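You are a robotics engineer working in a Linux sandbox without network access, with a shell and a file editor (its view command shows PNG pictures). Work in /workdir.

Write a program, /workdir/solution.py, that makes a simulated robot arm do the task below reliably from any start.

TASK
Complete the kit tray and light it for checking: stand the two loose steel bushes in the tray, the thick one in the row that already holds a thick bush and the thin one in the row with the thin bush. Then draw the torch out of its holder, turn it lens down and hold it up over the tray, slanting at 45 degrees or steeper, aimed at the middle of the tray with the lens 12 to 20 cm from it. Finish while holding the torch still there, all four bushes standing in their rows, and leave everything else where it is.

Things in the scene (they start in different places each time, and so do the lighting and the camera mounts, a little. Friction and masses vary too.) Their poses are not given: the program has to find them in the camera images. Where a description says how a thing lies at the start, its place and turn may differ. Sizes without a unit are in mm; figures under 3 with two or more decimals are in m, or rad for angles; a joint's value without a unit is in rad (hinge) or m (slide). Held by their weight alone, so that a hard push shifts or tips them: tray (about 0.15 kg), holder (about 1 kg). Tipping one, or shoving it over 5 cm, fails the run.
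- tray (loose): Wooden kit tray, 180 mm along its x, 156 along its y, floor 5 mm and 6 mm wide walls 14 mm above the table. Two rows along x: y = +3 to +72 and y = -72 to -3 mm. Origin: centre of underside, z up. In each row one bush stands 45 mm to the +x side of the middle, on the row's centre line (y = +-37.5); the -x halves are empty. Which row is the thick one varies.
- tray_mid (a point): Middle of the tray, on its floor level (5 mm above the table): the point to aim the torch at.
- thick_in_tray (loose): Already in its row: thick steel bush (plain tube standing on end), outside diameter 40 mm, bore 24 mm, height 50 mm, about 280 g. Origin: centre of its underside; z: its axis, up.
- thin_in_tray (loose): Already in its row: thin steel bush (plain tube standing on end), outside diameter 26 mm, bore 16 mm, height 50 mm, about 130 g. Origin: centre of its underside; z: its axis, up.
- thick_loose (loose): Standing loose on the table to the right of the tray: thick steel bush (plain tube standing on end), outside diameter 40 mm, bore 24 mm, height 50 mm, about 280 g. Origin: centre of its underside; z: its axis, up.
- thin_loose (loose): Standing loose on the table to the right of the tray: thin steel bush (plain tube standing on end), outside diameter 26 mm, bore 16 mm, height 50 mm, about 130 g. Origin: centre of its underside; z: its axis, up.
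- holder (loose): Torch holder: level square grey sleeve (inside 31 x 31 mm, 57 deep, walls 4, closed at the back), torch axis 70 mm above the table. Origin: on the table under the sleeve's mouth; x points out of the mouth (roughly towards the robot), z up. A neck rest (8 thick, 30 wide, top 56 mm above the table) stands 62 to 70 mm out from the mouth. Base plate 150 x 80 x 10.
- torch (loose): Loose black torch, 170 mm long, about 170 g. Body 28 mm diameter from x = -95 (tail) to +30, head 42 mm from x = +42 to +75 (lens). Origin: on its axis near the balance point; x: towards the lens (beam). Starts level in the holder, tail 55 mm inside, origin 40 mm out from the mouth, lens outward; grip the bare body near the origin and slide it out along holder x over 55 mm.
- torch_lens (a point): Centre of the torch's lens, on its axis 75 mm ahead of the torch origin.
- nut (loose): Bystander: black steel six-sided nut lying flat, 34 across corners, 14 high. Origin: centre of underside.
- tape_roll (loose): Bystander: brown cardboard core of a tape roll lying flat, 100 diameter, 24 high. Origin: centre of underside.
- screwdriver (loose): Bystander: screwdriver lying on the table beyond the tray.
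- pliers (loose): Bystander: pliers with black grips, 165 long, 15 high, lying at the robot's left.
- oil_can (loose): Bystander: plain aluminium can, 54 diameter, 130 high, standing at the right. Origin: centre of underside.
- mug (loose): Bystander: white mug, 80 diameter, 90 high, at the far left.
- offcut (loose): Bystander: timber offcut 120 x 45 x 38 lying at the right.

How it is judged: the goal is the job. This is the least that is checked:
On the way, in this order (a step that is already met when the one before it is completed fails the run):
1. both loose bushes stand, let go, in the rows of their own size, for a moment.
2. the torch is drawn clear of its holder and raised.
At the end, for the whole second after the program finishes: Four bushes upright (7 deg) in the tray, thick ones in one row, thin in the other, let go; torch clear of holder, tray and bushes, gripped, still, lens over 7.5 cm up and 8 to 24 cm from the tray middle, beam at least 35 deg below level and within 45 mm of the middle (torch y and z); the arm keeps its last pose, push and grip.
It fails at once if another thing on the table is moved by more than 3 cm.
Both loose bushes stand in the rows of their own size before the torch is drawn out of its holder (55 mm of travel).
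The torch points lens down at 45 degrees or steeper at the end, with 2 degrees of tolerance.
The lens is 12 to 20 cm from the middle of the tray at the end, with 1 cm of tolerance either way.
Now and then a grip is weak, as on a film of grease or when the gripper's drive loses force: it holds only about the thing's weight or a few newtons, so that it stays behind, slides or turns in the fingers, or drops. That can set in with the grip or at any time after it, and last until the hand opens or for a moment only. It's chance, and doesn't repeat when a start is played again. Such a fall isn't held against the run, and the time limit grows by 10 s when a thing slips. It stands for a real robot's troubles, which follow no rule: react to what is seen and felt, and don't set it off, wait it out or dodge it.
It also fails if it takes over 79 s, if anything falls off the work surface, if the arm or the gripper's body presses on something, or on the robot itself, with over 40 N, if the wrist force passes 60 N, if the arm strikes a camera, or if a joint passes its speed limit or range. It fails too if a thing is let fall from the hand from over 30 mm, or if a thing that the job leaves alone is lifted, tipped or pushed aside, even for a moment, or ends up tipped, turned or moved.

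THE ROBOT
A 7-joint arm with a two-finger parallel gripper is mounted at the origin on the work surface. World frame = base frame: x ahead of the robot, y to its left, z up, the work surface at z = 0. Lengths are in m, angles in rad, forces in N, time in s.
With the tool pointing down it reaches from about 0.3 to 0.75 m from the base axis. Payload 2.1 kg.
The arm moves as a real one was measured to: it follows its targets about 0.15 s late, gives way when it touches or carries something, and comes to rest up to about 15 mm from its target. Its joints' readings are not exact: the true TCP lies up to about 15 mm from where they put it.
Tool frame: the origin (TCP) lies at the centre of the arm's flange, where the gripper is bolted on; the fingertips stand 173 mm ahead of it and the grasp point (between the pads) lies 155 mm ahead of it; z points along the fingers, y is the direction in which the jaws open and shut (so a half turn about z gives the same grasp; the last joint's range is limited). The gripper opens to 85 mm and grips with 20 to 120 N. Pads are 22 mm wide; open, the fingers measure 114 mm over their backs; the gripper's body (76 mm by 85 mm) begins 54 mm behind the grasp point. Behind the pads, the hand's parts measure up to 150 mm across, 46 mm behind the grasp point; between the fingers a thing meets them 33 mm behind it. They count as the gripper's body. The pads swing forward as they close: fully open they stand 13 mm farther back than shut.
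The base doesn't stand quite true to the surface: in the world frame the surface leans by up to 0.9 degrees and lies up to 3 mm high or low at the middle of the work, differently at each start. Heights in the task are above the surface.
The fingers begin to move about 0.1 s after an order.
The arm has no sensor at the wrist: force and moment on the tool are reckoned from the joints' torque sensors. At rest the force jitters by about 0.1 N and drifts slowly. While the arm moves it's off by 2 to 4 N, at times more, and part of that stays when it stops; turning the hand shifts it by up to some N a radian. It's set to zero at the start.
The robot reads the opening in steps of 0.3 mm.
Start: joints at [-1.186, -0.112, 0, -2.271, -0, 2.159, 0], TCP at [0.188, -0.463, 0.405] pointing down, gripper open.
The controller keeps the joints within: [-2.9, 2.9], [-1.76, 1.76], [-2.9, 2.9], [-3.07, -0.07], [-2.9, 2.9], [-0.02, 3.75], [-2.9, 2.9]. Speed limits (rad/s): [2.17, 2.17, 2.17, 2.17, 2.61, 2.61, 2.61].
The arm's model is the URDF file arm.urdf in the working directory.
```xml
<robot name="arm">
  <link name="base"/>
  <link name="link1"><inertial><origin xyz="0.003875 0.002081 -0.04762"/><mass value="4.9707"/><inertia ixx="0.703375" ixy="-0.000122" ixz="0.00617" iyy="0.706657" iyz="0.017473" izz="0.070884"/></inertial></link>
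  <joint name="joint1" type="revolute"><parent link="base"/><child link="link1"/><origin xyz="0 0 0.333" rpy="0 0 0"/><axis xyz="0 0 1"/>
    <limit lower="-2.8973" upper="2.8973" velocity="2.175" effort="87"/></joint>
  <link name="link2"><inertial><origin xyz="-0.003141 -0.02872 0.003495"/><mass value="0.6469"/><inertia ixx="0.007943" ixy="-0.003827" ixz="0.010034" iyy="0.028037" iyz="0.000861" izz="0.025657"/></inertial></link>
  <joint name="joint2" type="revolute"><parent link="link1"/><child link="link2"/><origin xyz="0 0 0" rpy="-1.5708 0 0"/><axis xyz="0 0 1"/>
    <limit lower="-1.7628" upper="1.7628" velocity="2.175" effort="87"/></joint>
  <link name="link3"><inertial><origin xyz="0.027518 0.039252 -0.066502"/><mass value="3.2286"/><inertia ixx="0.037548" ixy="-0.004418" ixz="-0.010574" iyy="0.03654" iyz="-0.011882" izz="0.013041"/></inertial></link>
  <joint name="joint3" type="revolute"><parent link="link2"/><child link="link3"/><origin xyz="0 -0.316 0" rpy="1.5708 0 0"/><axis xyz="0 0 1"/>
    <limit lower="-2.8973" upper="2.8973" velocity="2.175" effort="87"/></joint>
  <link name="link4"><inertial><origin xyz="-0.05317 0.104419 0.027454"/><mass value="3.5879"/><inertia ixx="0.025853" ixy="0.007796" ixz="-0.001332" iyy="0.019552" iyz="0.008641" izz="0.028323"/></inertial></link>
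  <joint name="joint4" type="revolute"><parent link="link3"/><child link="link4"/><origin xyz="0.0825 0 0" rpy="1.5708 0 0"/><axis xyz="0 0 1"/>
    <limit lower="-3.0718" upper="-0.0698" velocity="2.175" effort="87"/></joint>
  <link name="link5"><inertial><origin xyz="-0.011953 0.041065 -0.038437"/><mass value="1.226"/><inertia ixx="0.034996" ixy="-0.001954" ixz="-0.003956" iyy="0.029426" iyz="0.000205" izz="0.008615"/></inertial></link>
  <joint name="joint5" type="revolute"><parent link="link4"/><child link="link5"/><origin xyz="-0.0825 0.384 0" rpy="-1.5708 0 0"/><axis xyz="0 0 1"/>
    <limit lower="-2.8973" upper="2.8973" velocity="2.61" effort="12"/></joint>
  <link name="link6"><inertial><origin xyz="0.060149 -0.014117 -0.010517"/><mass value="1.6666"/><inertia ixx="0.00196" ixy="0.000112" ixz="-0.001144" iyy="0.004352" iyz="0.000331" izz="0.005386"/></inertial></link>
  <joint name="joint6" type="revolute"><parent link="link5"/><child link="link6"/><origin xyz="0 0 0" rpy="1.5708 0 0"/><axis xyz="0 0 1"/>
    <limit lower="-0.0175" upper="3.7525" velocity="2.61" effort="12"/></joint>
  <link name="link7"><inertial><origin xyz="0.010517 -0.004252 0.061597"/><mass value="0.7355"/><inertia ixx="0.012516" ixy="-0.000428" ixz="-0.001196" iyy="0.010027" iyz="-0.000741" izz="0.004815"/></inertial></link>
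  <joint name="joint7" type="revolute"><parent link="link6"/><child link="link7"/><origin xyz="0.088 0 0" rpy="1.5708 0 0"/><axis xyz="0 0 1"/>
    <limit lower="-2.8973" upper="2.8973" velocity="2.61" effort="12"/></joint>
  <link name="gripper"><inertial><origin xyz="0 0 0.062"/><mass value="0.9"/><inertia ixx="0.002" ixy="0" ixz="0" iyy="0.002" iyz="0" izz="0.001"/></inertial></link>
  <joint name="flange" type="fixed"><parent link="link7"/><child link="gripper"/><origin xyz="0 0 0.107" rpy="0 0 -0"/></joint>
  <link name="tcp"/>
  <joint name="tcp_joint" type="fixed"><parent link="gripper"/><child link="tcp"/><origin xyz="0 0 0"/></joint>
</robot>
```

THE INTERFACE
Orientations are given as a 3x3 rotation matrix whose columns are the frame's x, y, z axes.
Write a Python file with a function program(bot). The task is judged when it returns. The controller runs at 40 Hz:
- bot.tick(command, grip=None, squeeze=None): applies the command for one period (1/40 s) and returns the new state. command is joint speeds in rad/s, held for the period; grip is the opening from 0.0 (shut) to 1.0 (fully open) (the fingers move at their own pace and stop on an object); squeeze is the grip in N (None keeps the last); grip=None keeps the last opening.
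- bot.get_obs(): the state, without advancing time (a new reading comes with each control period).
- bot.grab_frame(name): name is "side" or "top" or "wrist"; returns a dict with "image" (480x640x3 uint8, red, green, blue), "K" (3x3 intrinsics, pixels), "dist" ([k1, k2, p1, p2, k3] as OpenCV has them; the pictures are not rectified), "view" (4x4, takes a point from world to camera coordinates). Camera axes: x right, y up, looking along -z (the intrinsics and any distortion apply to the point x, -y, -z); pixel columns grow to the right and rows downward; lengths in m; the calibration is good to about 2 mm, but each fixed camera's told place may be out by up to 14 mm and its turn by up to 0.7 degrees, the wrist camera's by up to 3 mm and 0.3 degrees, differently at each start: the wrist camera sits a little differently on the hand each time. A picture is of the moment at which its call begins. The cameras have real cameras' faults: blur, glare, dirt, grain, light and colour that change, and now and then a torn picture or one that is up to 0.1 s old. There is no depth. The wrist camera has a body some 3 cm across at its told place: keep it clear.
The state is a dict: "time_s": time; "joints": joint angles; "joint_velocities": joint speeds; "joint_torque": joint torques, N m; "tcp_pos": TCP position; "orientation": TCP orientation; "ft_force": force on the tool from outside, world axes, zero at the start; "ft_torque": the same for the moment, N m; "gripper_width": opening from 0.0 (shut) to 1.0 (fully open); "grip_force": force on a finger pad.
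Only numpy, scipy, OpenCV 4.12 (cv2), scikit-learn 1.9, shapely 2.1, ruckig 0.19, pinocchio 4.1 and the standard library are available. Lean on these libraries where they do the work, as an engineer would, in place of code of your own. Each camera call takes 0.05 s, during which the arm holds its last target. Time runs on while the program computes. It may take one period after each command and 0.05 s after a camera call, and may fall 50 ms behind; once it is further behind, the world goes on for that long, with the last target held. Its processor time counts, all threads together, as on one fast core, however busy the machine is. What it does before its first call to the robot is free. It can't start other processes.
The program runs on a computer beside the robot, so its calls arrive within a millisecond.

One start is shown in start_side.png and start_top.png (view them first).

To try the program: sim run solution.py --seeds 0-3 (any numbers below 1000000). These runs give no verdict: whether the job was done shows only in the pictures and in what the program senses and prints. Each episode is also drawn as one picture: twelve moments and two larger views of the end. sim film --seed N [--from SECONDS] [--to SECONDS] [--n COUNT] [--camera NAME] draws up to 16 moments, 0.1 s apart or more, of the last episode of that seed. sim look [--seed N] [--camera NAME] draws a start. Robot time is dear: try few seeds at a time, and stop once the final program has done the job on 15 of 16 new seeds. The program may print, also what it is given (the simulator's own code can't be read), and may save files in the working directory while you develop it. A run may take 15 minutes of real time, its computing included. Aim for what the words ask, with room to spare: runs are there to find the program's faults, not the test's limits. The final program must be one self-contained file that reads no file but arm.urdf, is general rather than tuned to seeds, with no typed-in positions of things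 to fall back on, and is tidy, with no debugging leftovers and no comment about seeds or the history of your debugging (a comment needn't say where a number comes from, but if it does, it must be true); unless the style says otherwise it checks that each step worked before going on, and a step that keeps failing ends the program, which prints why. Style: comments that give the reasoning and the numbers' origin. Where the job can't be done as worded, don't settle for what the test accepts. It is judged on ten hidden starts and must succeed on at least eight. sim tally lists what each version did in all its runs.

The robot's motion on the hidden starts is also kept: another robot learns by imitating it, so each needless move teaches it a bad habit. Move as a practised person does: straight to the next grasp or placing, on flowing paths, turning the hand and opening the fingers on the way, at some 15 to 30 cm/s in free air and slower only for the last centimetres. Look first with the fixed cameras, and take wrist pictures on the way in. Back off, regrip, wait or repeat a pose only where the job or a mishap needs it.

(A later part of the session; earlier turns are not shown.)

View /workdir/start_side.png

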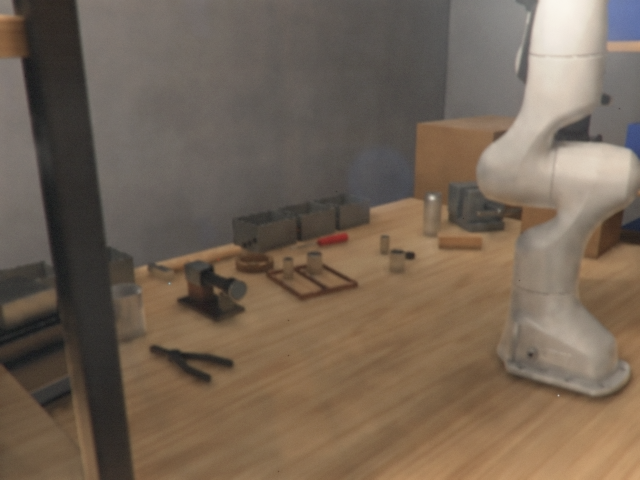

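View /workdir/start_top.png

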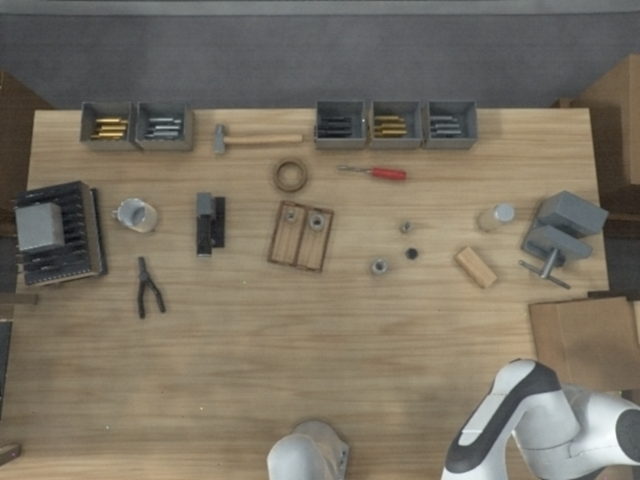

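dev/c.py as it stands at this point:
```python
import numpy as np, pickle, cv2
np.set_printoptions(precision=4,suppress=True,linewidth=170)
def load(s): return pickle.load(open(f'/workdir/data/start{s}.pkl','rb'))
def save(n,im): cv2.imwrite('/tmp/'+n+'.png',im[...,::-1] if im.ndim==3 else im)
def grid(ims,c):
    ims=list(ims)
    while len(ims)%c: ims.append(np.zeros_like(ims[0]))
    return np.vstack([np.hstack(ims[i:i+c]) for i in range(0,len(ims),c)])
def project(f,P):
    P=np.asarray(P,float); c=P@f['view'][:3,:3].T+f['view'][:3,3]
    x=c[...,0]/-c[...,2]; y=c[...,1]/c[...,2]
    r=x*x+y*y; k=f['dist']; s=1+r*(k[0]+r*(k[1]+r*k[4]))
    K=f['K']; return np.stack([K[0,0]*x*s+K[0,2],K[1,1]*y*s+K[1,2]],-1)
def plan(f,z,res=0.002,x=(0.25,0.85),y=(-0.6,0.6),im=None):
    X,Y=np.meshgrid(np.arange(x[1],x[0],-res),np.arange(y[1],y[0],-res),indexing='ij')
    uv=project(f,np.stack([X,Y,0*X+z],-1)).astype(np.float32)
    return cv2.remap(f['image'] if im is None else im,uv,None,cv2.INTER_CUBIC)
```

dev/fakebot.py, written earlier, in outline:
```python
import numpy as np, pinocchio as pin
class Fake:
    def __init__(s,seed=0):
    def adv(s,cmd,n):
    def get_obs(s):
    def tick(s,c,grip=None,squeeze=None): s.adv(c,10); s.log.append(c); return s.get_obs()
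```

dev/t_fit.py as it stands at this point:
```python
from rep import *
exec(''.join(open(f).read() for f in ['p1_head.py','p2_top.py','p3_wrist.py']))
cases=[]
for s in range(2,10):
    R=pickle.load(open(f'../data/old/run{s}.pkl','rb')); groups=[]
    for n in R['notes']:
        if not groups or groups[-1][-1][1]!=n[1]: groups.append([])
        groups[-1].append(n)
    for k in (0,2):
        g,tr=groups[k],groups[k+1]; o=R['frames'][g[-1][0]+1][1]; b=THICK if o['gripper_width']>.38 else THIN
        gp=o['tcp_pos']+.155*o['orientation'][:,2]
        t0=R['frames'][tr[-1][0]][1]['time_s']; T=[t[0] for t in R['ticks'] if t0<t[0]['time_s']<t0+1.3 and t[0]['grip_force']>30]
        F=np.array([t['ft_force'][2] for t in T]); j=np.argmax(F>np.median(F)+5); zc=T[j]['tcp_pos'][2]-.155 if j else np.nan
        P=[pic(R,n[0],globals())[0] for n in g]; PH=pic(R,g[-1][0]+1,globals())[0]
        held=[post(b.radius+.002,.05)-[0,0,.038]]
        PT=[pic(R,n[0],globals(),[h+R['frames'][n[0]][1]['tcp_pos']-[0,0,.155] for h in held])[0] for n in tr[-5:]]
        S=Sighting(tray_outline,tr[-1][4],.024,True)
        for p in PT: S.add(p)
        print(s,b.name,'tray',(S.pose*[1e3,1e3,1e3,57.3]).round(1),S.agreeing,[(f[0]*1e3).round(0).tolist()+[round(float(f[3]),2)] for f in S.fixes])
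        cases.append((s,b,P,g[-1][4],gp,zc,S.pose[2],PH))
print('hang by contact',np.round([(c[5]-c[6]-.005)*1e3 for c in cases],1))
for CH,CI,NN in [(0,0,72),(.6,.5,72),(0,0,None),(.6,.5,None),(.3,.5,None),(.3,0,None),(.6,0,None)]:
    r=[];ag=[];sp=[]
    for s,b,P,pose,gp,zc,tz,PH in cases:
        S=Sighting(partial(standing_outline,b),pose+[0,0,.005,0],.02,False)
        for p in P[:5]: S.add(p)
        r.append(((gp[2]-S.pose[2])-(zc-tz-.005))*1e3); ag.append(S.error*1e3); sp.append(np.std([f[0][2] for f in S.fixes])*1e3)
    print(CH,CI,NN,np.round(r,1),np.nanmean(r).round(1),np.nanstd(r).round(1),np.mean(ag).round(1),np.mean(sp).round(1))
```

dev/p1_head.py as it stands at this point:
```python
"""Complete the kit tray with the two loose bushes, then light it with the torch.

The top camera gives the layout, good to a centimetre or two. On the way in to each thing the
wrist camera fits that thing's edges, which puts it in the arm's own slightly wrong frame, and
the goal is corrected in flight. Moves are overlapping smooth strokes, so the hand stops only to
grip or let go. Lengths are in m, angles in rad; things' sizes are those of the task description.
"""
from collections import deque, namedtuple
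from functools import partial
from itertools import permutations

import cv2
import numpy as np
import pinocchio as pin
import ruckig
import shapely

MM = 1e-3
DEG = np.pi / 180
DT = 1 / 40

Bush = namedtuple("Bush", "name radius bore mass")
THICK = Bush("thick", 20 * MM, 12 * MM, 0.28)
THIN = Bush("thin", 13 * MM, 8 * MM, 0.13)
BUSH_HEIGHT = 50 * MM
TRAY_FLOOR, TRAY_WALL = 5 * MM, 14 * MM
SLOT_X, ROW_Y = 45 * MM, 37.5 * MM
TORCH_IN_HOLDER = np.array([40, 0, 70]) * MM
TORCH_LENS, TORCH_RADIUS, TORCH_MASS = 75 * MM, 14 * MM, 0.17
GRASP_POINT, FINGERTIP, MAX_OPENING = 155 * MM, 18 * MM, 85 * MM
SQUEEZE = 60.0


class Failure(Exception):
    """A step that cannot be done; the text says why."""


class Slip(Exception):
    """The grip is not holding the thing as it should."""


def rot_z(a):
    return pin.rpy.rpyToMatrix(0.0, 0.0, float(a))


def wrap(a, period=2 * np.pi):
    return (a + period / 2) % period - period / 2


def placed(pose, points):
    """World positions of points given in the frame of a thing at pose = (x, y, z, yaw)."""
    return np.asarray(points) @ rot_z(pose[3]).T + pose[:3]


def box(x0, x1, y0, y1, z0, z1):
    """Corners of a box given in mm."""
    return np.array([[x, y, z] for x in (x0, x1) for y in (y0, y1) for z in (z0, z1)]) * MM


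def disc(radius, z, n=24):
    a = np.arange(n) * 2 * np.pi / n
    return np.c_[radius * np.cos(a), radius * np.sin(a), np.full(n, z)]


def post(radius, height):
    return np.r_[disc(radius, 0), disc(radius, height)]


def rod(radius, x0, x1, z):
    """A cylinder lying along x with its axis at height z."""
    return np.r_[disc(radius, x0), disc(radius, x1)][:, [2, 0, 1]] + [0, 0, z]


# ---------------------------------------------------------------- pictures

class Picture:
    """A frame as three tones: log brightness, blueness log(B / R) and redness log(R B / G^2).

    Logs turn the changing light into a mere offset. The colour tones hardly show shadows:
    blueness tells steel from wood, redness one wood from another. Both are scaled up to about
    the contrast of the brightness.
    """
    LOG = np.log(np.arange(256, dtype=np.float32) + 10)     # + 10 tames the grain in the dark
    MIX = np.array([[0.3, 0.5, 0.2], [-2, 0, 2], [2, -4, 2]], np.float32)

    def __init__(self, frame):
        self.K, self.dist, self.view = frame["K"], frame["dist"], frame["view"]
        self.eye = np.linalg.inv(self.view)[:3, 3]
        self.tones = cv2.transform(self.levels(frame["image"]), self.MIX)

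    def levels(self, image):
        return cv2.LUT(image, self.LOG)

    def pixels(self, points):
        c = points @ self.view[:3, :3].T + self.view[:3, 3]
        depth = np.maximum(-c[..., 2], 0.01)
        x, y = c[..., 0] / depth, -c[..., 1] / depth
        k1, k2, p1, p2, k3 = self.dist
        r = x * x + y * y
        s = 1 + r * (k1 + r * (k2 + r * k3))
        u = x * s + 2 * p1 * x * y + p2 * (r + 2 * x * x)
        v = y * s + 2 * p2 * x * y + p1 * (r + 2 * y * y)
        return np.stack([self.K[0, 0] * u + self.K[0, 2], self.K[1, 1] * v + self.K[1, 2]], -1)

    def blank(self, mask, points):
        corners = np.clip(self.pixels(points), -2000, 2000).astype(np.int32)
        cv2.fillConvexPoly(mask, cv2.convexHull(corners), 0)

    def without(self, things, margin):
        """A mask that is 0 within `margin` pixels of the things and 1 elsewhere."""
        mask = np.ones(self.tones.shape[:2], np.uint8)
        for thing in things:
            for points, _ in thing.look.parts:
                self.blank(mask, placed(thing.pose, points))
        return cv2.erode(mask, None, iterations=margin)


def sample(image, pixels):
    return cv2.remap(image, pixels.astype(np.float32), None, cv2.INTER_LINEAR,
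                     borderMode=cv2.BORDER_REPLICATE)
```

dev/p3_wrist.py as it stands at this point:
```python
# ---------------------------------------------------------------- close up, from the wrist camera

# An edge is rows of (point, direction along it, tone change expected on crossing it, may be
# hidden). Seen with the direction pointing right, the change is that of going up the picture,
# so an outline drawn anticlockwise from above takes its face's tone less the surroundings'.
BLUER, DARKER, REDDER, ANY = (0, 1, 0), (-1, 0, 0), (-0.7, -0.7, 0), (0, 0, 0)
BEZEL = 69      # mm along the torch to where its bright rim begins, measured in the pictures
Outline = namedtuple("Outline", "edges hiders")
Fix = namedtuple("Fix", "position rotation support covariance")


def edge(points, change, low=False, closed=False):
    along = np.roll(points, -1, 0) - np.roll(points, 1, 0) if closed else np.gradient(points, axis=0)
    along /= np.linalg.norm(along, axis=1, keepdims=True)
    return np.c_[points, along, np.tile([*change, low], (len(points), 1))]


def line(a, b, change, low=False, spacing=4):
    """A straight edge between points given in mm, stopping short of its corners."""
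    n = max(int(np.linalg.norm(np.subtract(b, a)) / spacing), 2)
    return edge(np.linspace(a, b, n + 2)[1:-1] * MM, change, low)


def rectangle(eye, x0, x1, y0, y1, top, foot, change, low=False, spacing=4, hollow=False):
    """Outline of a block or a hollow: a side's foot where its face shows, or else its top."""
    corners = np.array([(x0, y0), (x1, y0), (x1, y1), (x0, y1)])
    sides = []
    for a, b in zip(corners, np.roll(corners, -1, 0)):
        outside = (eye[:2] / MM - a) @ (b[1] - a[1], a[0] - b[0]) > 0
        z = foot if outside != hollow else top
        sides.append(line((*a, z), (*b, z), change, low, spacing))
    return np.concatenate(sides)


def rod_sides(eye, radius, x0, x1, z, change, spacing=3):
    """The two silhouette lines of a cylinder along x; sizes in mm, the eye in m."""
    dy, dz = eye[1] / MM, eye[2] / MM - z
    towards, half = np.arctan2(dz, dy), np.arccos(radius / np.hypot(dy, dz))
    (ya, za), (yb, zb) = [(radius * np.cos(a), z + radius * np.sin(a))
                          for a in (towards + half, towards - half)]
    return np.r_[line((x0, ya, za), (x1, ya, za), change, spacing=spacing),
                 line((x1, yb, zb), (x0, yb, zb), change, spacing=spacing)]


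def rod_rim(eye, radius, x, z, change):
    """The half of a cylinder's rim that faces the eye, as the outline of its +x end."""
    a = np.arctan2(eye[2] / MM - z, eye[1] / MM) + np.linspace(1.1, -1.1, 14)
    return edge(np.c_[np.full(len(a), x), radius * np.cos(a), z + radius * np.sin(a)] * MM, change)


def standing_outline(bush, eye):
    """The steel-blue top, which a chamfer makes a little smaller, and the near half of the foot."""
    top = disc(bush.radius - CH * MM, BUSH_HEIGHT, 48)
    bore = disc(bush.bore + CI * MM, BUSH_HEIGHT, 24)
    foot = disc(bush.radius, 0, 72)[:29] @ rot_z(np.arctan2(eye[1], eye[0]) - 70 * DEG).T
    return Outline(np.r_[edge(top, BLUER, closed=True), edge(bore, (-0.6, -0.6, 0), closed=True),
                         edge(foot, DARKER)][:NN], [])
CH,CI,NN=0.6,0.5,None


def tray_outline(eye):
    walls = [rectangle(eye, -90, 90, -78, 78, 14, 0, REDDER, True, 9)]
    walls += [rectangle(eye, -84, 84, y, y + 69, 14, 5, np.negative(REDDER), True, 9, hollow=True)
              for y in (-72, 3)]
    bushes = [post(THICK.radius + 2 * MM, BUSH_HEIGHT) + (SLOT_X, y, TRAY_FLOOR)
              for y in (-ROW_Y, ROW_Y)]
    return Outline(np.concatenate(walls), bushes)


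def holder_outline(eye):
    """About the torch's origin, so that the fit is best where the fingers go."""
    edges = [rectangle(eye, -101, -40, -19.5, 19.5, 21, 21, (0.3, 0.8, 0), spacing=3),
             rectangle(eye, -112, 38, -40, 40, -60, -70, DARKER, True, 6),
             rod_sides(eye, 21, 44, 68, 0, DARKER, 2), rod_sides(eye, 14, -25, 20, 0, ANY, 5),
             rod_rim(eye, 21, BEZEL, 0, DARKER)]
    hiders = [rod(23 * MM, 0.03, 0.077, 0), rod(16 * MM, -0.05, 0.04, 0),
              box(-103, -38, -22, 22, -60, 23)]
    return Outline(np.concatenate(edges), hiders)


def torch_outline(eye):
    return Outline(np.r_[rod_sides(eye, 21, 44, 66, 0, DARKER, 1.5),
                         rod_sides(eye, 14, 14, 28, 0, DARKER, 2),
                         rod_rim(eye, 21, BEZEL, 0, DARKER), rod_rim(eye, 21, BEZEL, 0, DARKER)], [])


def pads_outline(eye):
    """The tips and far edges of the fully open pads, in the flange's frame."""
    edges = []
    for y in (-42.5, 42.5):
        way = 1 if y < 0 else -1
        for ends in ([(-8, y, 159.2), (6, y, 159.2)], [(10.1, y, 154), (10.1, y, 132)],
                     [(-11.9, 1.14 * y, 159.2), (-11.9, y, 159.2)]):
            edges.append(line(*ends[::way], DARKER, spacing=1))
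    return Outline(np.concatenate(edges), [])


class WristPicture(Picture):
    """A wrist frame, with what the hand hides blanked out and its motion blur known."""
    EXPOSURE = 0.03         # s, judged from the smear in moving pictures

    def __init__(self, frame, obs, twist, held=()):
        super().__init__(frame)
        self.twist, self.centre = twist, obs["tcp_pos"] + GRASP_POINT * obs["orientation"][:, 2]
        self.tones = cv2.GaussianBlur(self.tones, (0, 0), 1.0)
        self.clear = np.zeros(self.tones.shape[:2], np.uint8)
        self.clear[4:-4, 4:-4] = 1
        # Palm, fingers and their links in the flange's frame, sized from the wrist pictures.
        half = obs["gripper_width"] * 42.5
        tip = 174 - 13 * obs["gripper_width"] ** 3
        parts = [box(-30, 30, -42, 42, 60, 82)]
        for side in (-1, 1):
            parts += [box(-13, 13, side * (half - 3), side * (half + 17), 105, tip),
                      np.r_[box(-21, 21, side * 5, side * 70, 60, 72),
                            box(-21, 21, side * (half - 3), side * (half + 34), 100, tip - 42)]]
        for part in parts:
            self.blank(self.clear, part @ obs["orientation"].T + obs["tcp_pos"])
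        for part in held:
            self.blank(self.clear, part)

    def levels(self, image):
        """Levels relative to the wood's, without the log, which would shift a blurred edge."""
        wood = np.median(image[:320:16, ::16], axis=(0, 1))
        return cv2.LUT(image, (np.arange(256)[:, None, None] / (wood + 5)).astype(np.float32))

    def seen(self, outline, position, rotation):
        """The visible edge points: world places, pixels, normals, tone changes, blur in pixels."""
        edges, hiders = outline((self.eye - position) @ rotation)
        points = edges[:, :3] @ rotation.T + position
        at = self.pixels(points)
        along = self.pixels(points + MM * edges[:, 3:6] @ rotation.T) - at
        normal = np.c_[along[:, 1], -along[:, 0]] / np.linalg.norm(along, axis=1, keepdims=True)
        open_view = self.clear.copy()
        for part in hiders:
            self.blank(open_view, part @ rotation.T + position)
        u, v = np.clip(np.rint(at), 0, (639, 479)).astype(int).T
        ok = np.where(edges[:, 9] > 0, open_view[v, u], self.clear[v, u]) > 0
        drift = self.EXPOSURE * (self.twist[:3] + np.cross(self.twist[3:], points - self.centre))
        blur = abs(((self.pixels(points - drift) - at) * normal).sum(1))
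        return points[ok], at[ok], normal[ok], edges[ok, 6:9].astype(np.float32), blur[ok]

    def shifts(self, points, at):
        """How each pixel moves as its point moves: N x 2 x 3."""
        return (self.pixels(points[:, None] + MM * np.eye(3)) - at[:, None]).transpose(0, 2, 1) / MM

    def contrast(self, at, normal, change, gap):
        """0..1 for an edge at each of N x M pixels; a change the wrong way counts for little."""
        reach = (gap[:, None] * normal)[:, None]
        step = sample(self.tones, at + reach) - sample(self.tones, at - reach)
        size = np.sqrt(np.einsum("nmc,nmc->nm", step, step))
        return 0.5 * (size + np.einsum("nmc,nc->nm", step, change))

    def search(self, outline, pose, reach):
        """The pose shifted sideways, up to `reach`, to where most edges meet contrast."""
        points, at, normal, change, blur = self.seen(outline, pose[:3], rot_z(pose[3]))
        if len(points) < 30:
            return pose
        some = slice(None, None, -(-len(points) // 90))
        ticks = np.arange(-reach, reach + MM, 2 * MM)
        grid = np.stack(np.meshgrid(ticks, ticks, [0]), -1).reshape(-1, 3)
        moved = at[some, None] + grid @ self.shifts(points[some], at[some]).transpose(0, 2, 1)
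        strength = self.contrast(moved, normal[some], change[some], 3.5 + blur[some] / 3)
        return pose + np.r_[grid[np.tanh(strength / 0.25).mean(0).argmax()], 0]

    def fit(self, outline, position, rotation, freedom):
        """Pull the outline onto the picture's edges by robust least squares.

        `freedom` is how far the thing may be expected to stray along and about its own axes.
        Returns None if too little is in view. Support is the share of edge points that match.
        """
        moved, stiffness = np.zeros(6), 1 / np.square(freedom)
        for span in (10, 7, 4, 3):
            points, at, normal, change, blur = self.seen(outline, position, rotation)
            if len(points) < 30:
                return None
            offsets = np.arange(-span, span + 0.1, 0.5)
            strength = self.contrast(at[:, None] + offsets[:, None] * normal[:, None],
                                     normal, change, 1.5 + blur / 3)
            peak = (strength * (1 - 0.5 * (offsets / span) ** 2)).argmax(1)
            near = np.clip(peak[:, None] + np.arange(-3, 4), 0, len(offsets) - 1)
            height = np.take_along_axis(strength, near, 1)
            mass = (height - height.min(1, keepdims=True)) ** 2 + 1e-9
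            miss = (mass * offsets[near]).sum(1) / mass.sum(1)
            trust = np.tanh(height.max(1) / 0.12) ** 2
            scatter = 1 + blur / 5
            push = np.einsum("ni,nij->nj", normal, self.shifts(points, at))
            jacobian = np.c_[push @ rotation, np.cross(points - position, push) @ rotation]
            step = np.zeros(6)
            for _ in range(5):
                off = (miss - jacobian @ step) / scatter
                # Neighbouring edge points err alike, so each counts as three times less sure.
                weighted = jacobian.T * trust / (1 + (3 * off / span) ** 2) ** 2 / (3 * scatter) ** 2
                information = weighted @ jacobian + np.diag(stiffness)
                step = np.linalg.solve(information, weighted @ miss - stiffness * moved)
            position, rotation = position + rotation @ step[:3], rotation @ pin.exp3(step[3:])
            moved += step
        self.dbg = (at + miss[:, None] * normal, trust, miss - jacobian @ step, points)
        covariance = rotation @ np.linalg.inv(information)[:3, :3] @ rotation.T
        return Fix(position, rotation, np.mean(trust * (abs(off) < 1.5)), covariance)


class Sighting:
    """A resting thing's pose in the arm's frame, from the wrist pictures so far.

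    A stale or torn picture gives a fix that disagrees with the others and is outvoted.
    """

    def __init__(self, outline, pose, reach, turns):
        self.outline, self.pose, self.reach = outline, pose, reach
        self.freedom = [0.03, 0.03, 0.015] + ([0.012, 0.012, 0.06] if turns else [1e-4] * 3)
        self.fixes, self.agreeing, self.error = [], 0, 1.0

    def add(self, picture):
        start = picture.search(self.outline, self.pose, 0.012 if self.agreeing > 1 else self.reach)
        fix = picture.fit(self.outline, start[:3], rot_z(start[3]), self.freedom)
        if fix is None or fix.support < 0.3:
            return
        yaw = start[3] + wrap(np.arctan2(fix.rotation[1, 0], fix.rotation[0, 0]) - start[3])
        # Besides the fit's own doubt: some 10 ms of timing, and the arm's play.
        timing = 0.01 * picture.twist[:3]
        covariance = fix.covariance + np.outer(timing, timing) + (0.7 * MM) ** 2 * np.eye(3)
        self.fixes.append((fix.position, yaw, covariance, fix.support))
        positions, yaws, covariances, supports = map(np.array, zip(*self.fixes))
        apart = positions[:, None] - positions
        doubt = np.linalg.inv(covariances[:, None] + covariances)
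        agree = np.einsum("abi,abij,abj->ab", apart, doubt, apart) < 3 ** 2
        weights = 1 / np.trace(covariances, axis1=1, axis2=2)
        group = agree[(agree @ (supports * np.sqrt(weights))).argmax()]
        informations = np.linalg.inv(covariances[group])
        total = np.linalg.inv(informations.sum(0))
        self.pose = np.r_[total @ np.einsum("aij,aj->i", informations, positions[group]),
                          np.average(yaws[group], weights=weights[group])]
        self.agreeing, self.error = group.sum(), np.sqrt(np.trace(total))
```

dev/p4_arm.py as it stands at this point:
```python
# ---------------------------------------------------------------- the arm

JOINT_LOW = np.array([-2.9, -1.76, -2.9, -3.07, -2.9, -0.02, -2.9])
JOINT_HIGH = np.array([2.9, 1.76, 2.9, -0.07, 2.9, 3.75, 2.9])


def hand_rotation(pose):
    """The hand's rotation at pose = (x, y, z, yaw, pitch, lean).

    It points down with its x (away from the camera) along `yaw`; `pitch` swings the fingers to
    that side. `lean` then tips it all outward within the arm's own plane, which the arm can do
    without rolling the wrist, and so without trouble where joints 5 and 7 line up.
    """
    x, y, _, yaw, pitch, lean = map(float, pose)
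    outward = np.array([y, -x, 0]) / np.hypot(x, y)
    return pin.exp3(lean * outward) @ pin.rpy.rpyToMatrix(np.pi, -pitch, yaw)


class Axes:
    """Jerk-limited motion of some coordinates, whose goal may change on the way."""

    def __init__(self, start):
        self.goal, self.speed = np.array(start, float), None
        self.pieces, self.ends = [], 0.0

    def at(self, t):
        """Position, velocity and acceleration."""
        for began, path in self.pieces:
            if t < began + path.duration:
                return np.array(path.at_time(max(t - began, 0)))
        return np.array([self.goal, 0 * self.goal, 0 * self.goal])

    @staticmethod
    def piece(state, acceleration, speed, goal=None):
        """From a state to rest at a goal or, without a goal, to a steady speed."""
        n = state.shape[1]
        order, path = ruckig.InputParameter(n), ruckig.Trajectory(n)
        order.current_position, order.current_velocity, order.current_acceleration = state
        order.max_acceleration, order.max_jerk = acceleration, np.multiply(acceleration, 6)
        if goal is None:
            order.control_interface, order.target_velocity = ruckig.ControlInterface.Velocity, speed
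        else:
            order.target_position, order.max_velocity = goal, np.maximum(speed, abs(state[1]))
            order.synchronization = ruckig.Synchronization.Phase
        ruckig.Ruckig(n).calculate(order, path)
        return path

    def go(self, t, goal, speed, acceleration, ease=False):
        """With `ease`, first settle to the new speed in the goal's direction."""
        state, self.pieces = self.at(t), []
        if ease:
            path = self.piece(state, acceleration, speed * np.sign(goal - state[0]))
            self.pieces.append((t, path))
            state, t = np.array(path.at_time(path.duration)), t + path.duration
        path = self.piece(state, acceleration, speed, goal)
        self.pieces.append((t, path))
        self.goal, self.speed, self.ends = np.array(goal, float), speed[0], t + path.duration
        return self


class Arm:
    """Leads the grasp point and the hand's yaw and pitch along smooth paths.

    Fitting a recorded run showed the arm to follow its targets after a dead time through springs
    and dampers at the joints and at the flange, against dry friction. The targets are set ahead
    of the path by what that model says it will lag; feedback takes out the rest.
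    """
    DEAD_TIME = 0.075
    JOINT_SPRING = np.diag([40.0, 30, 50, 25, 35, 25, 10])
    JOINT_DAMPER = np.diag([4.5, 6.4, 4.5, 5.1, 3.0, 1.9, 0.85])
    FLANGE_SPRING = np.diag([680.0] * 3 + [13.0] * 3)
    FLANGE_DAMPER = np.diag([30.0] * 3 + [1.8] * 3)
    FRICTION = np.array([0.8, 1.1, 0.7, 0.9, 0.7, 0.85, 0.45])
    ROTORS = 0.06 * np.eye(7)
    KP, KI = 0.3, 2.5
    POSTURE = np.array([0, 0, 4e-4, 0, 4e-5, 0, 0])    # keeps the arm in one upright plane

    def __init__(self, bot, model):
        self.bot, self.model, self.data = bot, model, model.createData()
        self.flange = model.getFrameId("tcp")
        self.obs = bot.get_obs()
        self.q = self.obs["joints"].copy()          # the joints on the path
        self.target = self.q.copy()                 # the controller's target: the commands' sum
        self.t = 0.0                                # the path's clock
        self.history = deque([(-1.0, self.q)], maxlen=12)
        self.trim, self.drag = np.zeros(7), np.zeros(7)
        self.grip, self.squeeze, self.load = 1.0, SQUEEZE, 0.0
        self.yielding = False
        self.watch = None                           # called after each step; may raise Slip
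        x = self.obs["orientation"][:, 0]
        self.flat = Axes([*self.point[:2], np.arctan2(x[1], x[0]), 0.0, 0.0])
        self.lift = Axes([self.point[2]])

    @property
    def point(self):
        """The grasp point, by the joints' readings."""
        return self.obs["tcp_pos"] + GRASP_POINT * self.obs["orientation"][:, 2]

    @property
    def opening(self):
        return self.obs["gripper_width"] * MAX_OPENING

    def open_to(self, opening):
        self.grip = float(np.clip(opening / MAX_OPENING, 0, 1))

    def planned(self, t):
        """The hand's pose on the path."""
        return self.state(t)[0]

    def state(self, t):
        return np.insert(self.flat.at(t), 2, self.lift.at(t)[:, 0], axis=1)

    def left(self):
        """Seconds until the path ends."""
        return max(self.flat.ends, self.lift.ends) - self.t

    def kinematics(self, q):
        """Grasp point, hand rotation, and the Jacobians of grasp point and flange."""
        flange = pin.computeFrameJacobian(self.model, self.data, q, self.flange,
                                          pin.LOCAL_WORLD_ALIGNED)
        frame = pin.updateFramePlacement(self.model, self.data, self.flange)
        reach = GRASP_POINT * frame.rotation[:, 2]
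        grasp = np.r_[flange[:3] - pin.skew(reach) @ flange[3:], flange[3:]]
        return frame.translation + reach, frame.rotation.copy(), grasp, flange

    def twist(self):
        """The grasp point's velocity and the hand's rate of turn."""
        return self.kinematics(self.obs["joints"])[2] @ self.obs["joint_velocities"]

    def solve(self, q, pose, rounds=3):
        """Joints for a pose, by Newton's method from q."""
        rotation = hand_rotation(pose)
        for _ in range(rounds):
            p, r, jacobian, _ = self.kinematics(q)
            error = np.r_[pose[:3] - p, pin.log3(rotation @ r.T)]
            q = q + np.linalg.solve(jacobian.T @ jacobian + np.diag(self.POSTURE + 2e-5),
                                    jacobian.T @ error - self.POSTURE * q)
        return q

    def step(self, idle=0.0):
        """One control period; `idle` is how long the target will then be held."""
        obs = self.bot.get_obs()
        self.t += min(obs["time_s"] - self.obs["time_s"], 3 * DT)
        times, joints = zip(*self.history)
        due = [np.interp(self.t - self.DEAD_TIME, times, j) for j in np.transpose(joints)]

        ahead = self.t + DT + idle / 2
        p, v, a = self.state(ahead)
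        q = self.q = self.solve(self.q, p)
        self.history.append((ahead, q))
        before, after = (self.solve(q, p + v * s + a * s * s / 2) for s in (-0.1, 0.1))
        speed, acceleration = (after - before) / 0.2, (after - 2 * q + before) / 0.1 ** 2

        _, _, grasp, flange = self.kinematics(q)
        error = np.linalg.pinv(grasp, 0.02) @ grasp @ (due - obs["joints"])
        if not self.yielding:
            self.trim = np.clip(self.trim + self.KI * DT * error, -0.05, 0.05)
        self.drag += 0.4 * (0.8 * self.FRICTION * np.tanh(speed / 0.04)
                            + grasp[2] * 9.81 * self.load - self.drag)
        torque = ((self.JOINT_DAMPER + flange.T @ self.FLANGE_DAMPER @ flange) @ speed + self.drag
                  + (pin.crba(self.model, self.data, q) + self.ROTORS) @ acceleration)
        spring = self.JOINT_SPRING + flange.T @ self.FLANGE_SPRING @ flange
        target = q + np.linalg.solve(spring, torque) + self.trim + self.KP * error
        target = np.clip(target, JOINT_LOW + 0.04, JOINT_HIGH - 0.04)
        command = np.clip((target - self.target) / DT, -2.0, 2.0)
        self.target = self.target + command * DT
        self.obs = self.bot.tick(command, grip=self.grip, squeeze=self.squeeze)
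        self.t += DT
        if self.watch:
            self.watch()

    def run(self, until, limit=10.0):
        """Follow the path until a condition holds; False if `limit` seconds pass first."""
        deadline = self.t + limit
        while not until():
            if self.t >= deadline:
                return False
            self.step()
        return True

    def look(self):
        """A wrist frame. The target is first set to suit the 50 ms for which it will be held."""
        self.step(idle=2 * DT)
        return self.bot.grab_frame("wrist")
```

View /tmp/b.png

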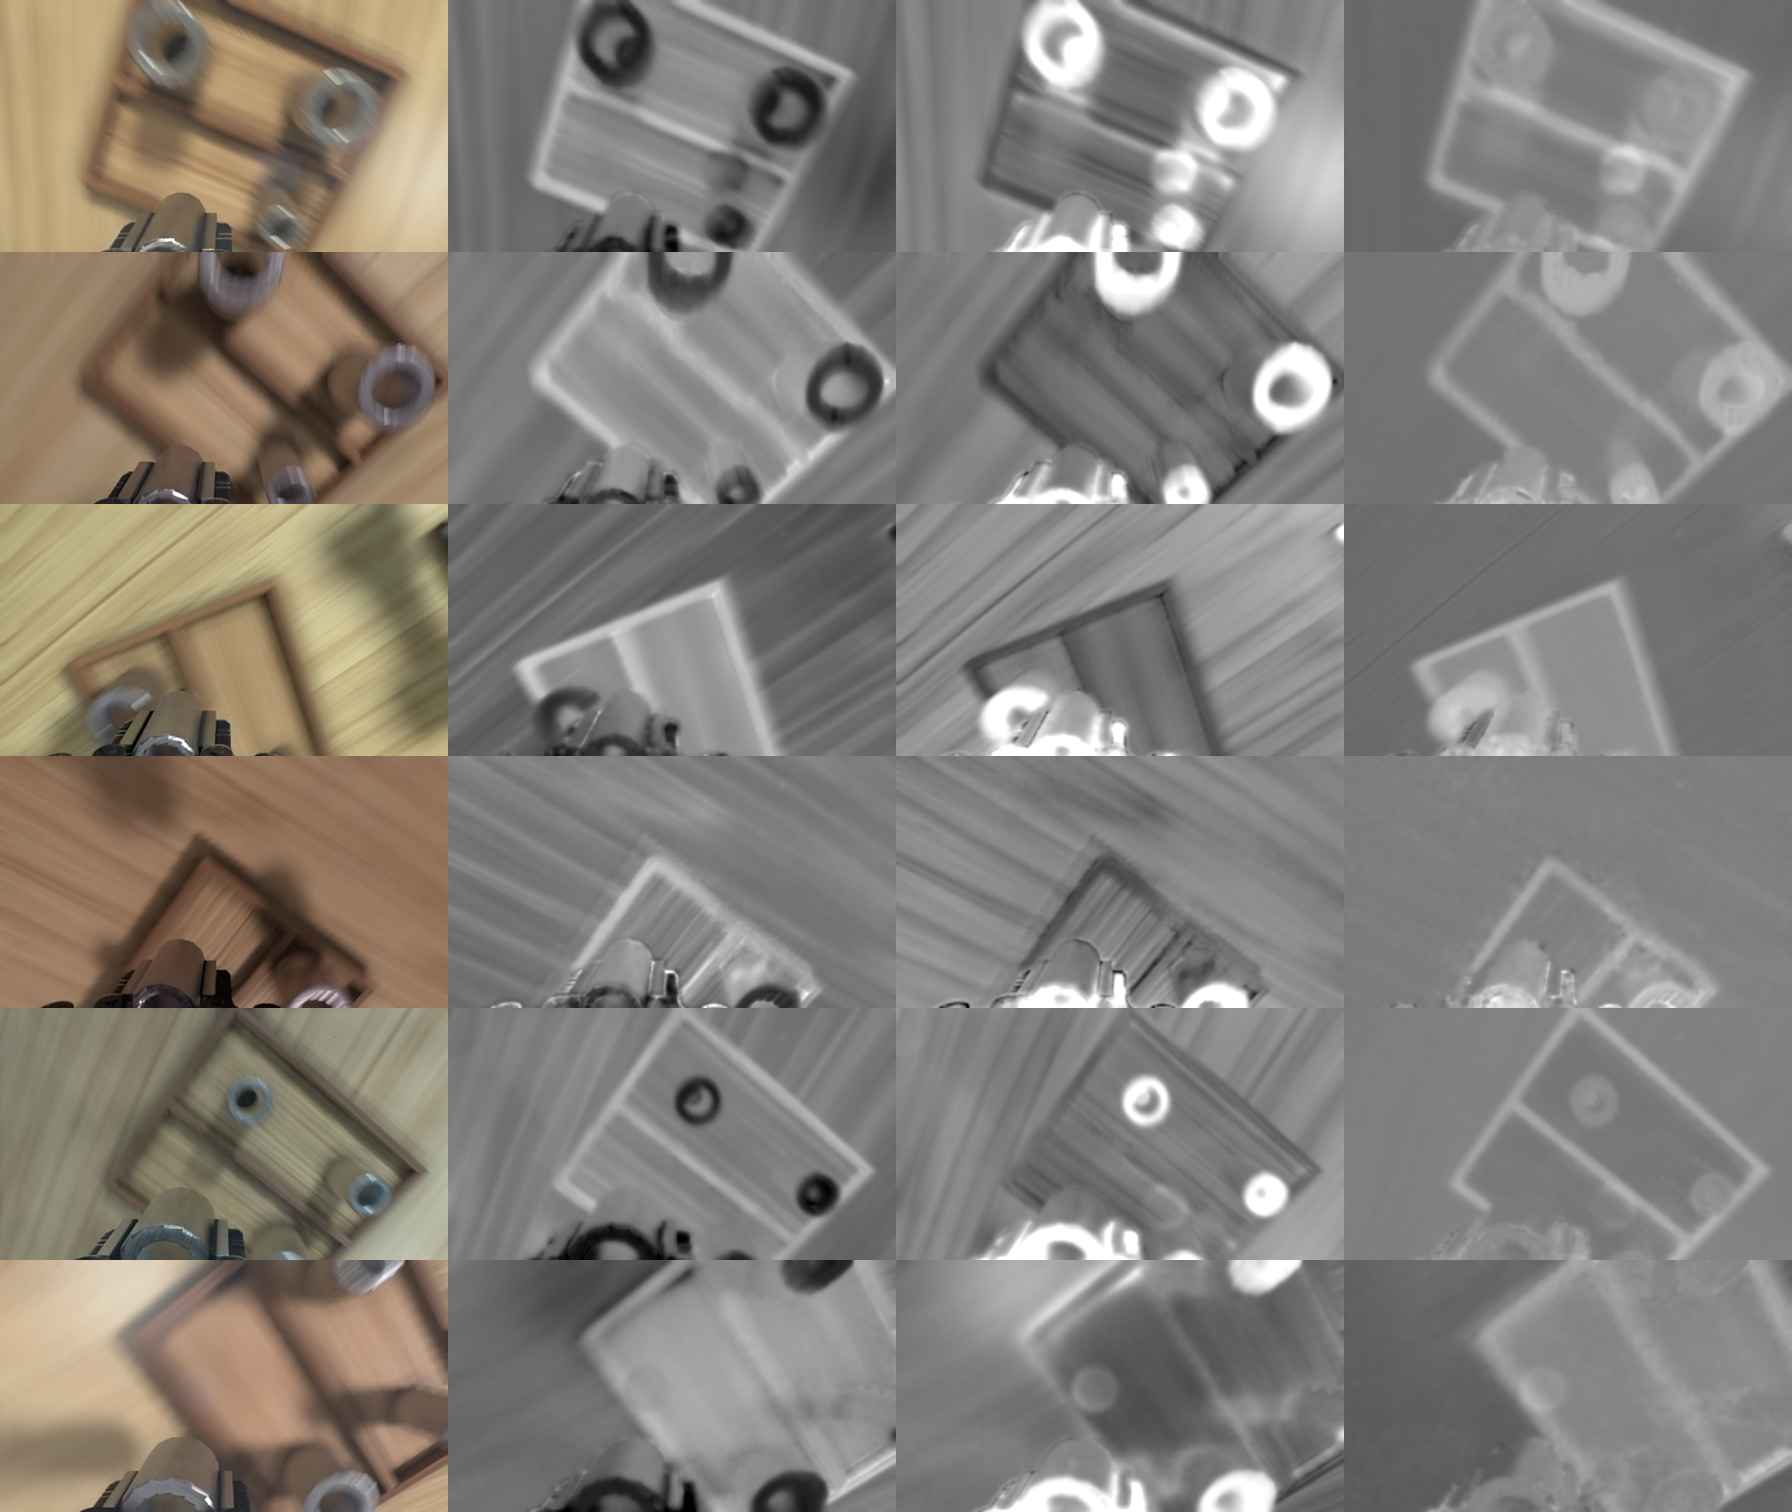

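```bash
cd /workdir/dev; python3 - <<'E'
s=open('p1_head.py').read()
s=s.replace('''cv2.transform(self.levels(frame["image"]), self.MIX)

    def levels(self, image):
        return cv2.LUT(image, self.LOG)
''','''cv2.transform(cv2.LUT(frame["image"], self.LOG), self.MIX)
''')
open('p1_head.py','w').write(s)
s=open('p3_wrist.py').read()
a=s.index("    def levels("); b=s.index("    def seen(")
s=s[:a]+s[b:]
s=s.replace('''        self.tones = cv2.GaussianBlur(self.tones, (0, 0), 1.0)
''','''        # Plain brightness relative to the wood's: the log would shift a blurred edge.
        self.tones[..., 0] = np.exp(self.tones[..., 0] - np.median(self.tones[:320:16, ::16, 0]))
        self.tones = cv2.GaussianBlur(self.tones, (5, 5), 1.0)
''')
a=s.index("# An edge is rows"); b=s.index("BEZEL =")
s=s[:a]+'''# An edge is rows of (point, direction along it, sign, may be hidden). The sign weighs the steps
# in the three tones across the edge, and a step in brightness either way. Steps are taken
# towards the inside of an outline that runs anticlockwise as the camera sees it.
BLUER, DARKER, ANY = (0, 0.7, 0, 0.4), (-0.7, 0, 0, 0.3), (0, 0, 0, 0.5)
REDDER = (0, -0.15, 1.3, 0)     # no brightness: the tray's walls are as dark as their shadows
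'''+s[b:]
s=s.replace("(-0.6, -0.6, 0), closed","(-0.3, -0.3, 0, 0.3), closed").replace("(0.3, 0.8, 0)","(0.15, 0.4, 0, 0.5)")
s=s.replace("edges[:, 9] > 0","edges[:, 10] > 0").replace("edges[ok, 6:9]","edges[ok, 6:10]")
s=s.replace('''        size = np.sqrt(np.einsum("nmc,nmc->nm", step, step))
        return 0.5 * (size + np.einsum("nmc,nc->nm", step, change))''','''        return np.maximum((step @ change[:, :3, None])[..., 0] + abs(step[..., 0]) * change[:, 3:], 0)''').replace('"""0..1 for an edge at each of N x M pixels; a change the wrong way counts for little."""','"""Strength of the edge at each of N x M pixels."""')
open('p3_wrist.py','w').write(s)
s=open('t_fit.py').read().replace("        F=np.array","        if not T: continue\n        F=np.array")
s+='''
for s,z in enumerate([83.4,77.2,81.2,78.4,80.3,80.7]):
    R=pickle.load(open(f'../data/touch{s}.pkl','rb')); S=Sighting(holder_outline,R['notes'][0][4],.03,True)
    for n in R['notes'][:-3]:
        P,im,o=pic(R,n[0],globals())
        if o['tcp_pos'][2]-.155>z/1e3+.042: S.add(P)
    print(s,(S.pose[2]*1e3-z).round(1),S.agreeing,(S.error*1e3).round(1),[(round(f[0][2]*1e3-z),round(float(f[3]),2)) for f in S.fixes])
'''
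open('t_fit.py','w').write(s)
E
python3 t_fit.py
```

```text
2 thick tray [ 487.2 -129.7    0.   -13.5] 5 [[484.0, -133.0, 2.0, 0.66], [486.0, -131.0, 1.0, 0.76], [488.0, -131.0, -3.0, 0.7], [488.0, -129.0, 1.0, 0.65], [488.0, -128.0, 2.0, 0.74]]
2 thin tray [ 485.9 -131.5    4.2  -12.9] 5 [[484.0, -134.0, 3.0, 0.73], [486.0, -133.0, 3.0, 0.82], [486.0, -132.0, 2.0, 0.73], [487.0, -131.0, 5.0, 0.66], [487.0, -130.0, 5.0, 0.67]]
3 thick tray [556.2  -0.4   0.4   3.4] 5 [[555.0, -2.0, -2.0, 0.58], [556.0, -3.0, -3.0, 0.52], [556.0, -1.0, 1.0, 0.55], [557.0, 0.0, 2.0, 0.49], [557.0, 1.0, 2.0, 0.51]]
3 thin tray [553.6  -2.7   3.7   3.5] 5 [[553.0, -6.0, 2.0, 0.81], [553.0, -4.0, 4.0, 0.79], [554.0, -3.0, 4.0, 0.66], [554.0, -2.0, 4.0, 0.67], [554.0, -1.0, 5.0, 0.54]]
4 thick tray [589.   71.3   7.8 -13.6] 5 [[588.0, 71.0, 4.0, 0.64], [588.0, 70.0, 9.0, 0.65], [589.0, 70.0, 8.0, 0.69], [589.0, 72.0, 8.0, 0.56], [589.0, 72.0, 9.0, 0.63]]
4 thin tray [589.   71.3   8.5 -13.7] 5 [[587.0, 67.0, 9.0, 0.72], [588.0, 69.0, 9.0, 0.82], [589.0, 69.0, 8.0, 0.75], [590.0, 71.0, 9.0, 0.78], [590.0, 73.0, 11.0, 0.61]]
5 thick tray [513.2 -21.9   2.   -6.1] 4 [[511.0, -25.0, 4.0, 0.6], [513.0, -22.0, 2.0, 0.69], [514.0, -22.0, 1.0, 0.57], [515.0, -20.0, 4.0, 0.45]]
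5 thin tray [514.5 -24.2   3.9  -7. ] 5 [[512.0, -24.0, 3.0, 0.69], [511.0, -24.0, 5.0, 0.58], [513.0, -23.0, 4.0, 0.63], [515.0, -23.0, 4.0, 0.51], [516.0, -23.0, 1.0, 0.51]]
6 thick tray [493.7  14.7   7.7  -4.2] 4 [[493.0, 13.0, 8.0, 0.42], [493.0, 15.0, 10.0, 0.46], [495.0, 13.0, 8.0, 0.34], [494.0, 16.0, 7.0, 0.33]]
6 thin tray [492.   15.8   8.5  -3.4] 5 [[488.0, 11.0, 10.0, 0.67], [491.0, 13.0, 9.0, 0.56], [491.0, 13.0, 10.0, 0.55], [493.0, 16.0, 9.0, 0.44], [493.0, 17.0, 9.0, 0.4]]
7 thin tray [442.8 -22.6   3.   -9. ] 5 [[441.0, -25.0, -1.0, 0.52], [442.0, -24.0, 3.0, 0.75], [443.0, -23.0, 3.0, 0.62], [444.0, -22.0, 3.0, 0.62], [444.0, -22.0, 4.0, 0.59]]
7 thick tray [442.6 -23.5   5.9  -8.8] 5 [[443.0, -25.0, 5.0, 0.7], [443.0, -24.0, 6.0, 0.7], [443.0, -23.0, 6.0, 0.61], [443.0, -23.0, 7.0, 0.61], [443.0, -23.0, 6.0, 0.55]]
8 thick tray [504.6 -75.1   5.6  10.4] 5 [[504.0, -78.0, 5.0, 0.42], [504.0, -76.0, 5.0, 0.55], [505.0, -75.0, 5.0, 0.52], [505.0, -75.0, 7.0, 0.47], [505.0, -75.0, 8.0, 0.43]]
9 thin tray [526.9 -43.4   4.1  10.5] 5 [[526.0, -45.0, 2.0, 0.48], [526.0, -47.0, 4.0, 0.6], [527.0, -45.0, 4.0, 0.7], [527.0, -44.0, 5.0, 0.58], [527.0, -42.0, 7.0, 0.5]]
9 thick tray [523.7 -47.9   5.3  11.2] 5 [[524.0, -47.0, 1.0, 0.67], [524.0, -51.0, 5.0, 0.47], [524.0, -50.0, 6.0, 0.48], [525.0, -49.0, 7.0, 0.44], [525.0, -47.0, 7.0, 0.42]]
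hang by contact [ nan  nan 27.6 23.5 28.5 23.4 27.9  nan 36.   nan  nan 31.4 33.7 26.  28.6]
0 0 72 [ nan  nan  8.8 12.8  6.2 10.4 11.   nan  2.5  nan  nan  7.2  3.5  9.8  6.1] 7.8 3.2 2.1 1.3
0.6 0.5 72 [ nan  nan  4.6  6.9  1.8  3.6  5.9  nan -1.5  nan  nan  2.8 -0.1  3.   1.8] 2.9 2.4 2.0 1.5
0 0 None [ nan  nan 10.1 15.4  6.7 10.9  9.9  nan  3.8  nan  nan  7.8  2.7  9.8  6.1] 8.3 3.5 1.7 1.5
0.6 0.5 None [ nan  nan  6.1 12.6  4.2  7.4  6.9  nan -0.3  nan  nan  4.1 -0.7  6.1  2.3] 4.9 3.7 1.7 1.4
0.3 0.5 None [ nan  nan  8.4 13.9  5.6  9.3  8.4  nan  2.3  nan  nan  5.7  1.4  7.9  4.6] 6.7 3.5 1.7 1.3
0.3 0 None [ nan  nan  8.6 13.8  5.5  9.1  8.6  nan  2.3  nan  nan  5.7  0.7  7.9  4.5] 6.7 3.6 1.7 1.3
0.6 0 None [ nan  nan  5.7 12.2  4.2  7.4  7.1  nan -1.6  nan  nan  4.1 -1.1  6.4  1.9] 4.6 3.9 1.7 1.2
0 -2.0 5 1.0 [(-2, 0.8), (-2, 0.76), (-3, 0.71), (-1, 0.69), (-2, 0.69)]
1 -0.3 4 1.2 [(0, 0.71), (0, 0.73), (0, 0.71), (-1, 0.63)]
2 -0.6 6 0.9 [(-1, 0.77), (-1, 0.73), (-1, 0.71), (0, 0.55), (0, 0.58), (-1, 0.59)]
3 -1.4 6 1.0 [(-1, 0.71), (-1, 0.72), (-2, 0.74), (-1, 0.62), (-1, 0.7), (-1, 0.71)]
4 -1.1 5 1.0 [(-1, 0.8), (-2, 0.68), (-1, 0.68), (-1, 0.57), (-1, 0.65), (-1, 0.63)]
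5 -1.1 6 1.0 [(-1, 0.8), (-1, 0.63), (-1, 0.64), (-1, 0.66), (-1, 0.66), (-1, 0.68)]
```

```bash
cd /workdir/dev; python3 - <<'E'
s=open('p3_wrist.py').read()
a=s.index("def standing_outline"); b=s.index("def tray_outline")
s=s[:a]+'''def standing_outline(bush, eye):
    """The steel-blue top face, which chamfers narrow by some 0.8 mm inside and out."""
    rim = disc(bush.radius - 0.8 * MM, BUSH_HEIGHT, 48)
    bore = disc(bush.bore + 0.8 * MM, BUSH_HEIGHT, 24)
    return Outline(np.r_[edge(rim, BLUER, closed=True),
                         edge(bore, (-0.3, -0.3, 0, 0.3), closed=True)], [])


'''+s[b:]
open('p3_wrist.py','w').write(s)

s=open('p4_arm.py').read()
a=s.index("def hand_rotation"); b=s.index("class Arm:")
s=s[:a]+'''def hand_pose(point, yaw, pitch=0.0):
    """A pose is (grasp point, yaw, tilt x, tilt y). The hand points down with its x, which leads
    away from the camera, along `yaw`; `pitch` then swings the fingers towards that side."""
    return np.r_[point, yaw, pitch * np.cos(yaw), pitch * np.sin(yaw)]


def hand_rotation(pose):
    return pin.exp3(np.array([pose[5], -pose[4], 0])) @ rot_z(pose[3]) @ np.diag([1, -1, -1])


class Axes:
    """Jerk-limited motion of some coordinates, whose goal may change on the way."""

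    def __init__(self, start):
        self.goal = np.array(start, float)
        self.pieces, self.ends = [], 0.0        # (start time, trajectory), latest first

    def at(self, t):
        """Position, velocity and acceleration."""
        if t >= self.ends or not self.pieces:
            return np.array([self.goal, 0 * self.goal, 0 * self.goal])
        began, path = next((p for p in self.pieces if p[0] <= t), self.pieces[-1])
        return np.array(path.at_time(max(t - began, 0)))

    @staticmethod
    def piece(state, acceleration, speed, goal=None):
        """From a state to rest at a goal or, without a goal, to a steady speed."""
        n = state.shape[1]
        order, path = ruckig.InputParameter(n), ruckig.Trajectory(n)
        order.current_position, order.current_velocity, order.current_acceleration = state
        order.max_acceleration, order.max_jerk = acceleration, np.multiply(acceleration, 6)
        if goal is None:
            order.control_interface, order.target_velocity = ruckig.ControlInterface.Velocity, speed
        else:
            order.target_position, order.max_velocity = goal, np.maximum(speed, abs(state[1]))
            order.synchronization = ruckig.Synchronization.Phase
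        ruckig.Ruckig(n).calculate(order, path)
        return path

    def go(self, t, goal, speed, acceleration):
        path = self.piece(self.at(t), acceleration, speed, goal)
        self.goal, self.pieces, self.ends = np.array(goal, float), [(t, path)], t + path.duration
        return self

    def slow_down(self, now, below, speed, acceleration):
        """Let a descent brake in time to be down to `speed` at the height `below`."""
        for t in np.arange(now, self.ends, DT / 2):
            braking = self.piece(self.at(t), [acceleration], [-speed])
            state = np.array(braking.at_time(braking.duration))
            if state[0, 0] < below + 2 * MM:
                if state[0, 0] > self.goal[0] + 0.15 * speed:       # else it is stopping anyway
                    rest = self.piece(state, [acceleration], [speed], self.goal)
                    self.pieces[:0] = [(t + braking.duration, rest), (t, braking)]
                    self.ends = t + braking.duration + rest.duration
                return

    def halt(self, t, acceleration):
        path = self.piece(self.at(t), acceleration, 0 * self.goal)
        self.goal = np.array(path.at_time(path.duration)[0])
        self.pieces, self.ends = [(t, path)], t + path.duration


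'''+s[b:]
s=s.replace('''        error = np.linalg.pinv(grasp, 0.02) @ grasp @ (due - obs["joints"])
''','''        self.behind = grasp @ (due - obs["joints"])
        error = np.linalg.pinv(grasp, 0.02) @ self.behind
''').replace("        self.yielding = False\n","        self.behind = np.zeros(6)                   # where the hand should be, less where it is\n        self.yielding = False                       # in contact the feedback must not wind up\n")
open('p4_arm.py','w').write(s)
E
sed -i 's/^for CH,CI,NN in .*/for CH,CI,NN in [(0,0,0)]:/' t_fit.py; python3 t_fit.py | grep -A1 hang
cat > t_aim.py <<'E'
from c import *
import ruckig
from fakebot import Fake
exec(open('p1_head.py').read()+open('p4_arm.py').read())
M=pin.buildModelFromUrdf('arm.urdf')
for side in (40,50,60,70,85):
  for w5 in (4e-5,1e-6):
    Arm.POSTURE[4]=w5
    worst=[]
    for tray in ((.41,-.17),(.41,.13),(.59,-.17),(.59,.13),(.5,0)):
      for hx,hy,hyaw in ((.4,.2,.6),(.56,.3,-.75),(.45,.43,.4),(.45,.38,-.3)):
        a=Arm(Fake(),M); p0=hand_pose([hx,hy,.11],hyaw); q=a.q
        s0=a.planned(0)
        for u in np.linspace(0,1,30): q=a.solve(q,s0+u*(p0-s0))
        yaw=np.arctan2(tray[1],tray[0])+side*DEG; g=hand_pose([0,0,0],yaw,58*DEG); g[:3]=np.r_[tray,.005]+hand_rotation(g)@[.235,0,-.01]
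        f=Axes(np.delete(p0,2)).go(0,np.delete(g,2),[.24,.24,1.1,.6,.6],[.6,.6,2.5,1.5,1.5]); l=Axes([.11]).go(0,[g[2]],[.15],[.65]); Q=[]
        for t in np.arange(0,f.ends,.025): q=a.solve(q,np.insert(f.at(t)[0],2,l.at(t)[0])); Q.append(q)
        Q=np.array(Q); worst.append(np.r_[abs(np.diff(Q,axis=0)).max(0)*40,np.minimum(Q-JOINT_LOW,JOINT_HIGH-Q).min(),f.ends])
    w=np.array(worst); print(side,w5,w[:,:7].max(0).round(2),w[:,7].min().round(2),w[:,8].mean().round(2),q.round(2))
E
python3 t_aim.py
```

```text
hang by contact [ nan  nan 27.6 23.5 28.5 23.4 27.9  nan 36.   nan  nan 31.4 33.7 26.  28.6]
0 0 0 [ nan  nan  3.7  5.6  1.   2.1  4.4  nan -2.4  nan  nan  1.4 -1.3  1.5  0.6] 1.7 2.3 2.0 1.7
40 4e-05 [1.15 0.78 0.82 0.9  6.04 0.94 5.78] 0.23 2.19 [-0.    0.04  0.   -2.41  1.87  2.54 -2.34]
40 1e-06 [0.9  0.78 0.02 0.9  5.23 0.94 5.07] 0.23 2.19 [ 0.    0.04  0.   -2.41  1.87  2.54 -2.35]
50 4e-05 [0.96 0.8  0.21 0.94 3.05 0.92 3.71] 0.25 2.22 [-0.04  0.04  0.   -2.42  1.67  2.4  -2.31]
50 1e-06 [0.94 0.8  0.01 0.94 2.98 0.92 3.71] 0.26 2.22 [-0.04  0.04  0.   -2.42  1.67  2.4  -2.31]
60 4e-05 [1.03 0.82 0.13 0.95 2.2  0.97 3.13] 0.28 2.26 [-0.08  0.06  0.   -2.4   1.5   2.27 -2.3 ]
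60 1e-06 [0.96 0.82 0.   0.95 2.14 0.95 3.14] 0.28 2.26 [-0.08  0.06  0.   -2.4   1.5   2.27 -2.3 ]
70 4e-05 [1.08 0.83 0.11 0.96 1.73 0.99 2.95] 0.31 2.3 [-0.12  0.08  0.01 -2.37  1.35  2.13 -2.32]
70 1e-06 [1.01 0.83 0.   0.96 1.69 0.97 2.96] 0.31 2.3 [-0.12  0.08  0.   -2.37  1.35  2.13 -2.32]
85 4e-05 [0.99 0.82 0.07 0.87 1.23 0.84 2.62] 0.35 2.4 [-0.16  0.13  0.01 -2.29  1.14  1.94 -2.36]
85 1e-06 [0.95 0.82 0.   0.87 1.26 0.83 2.62] 0.36 2.4 [-0.15  0.13  0.   -2.29  1.14  1.94 -2.36]
```

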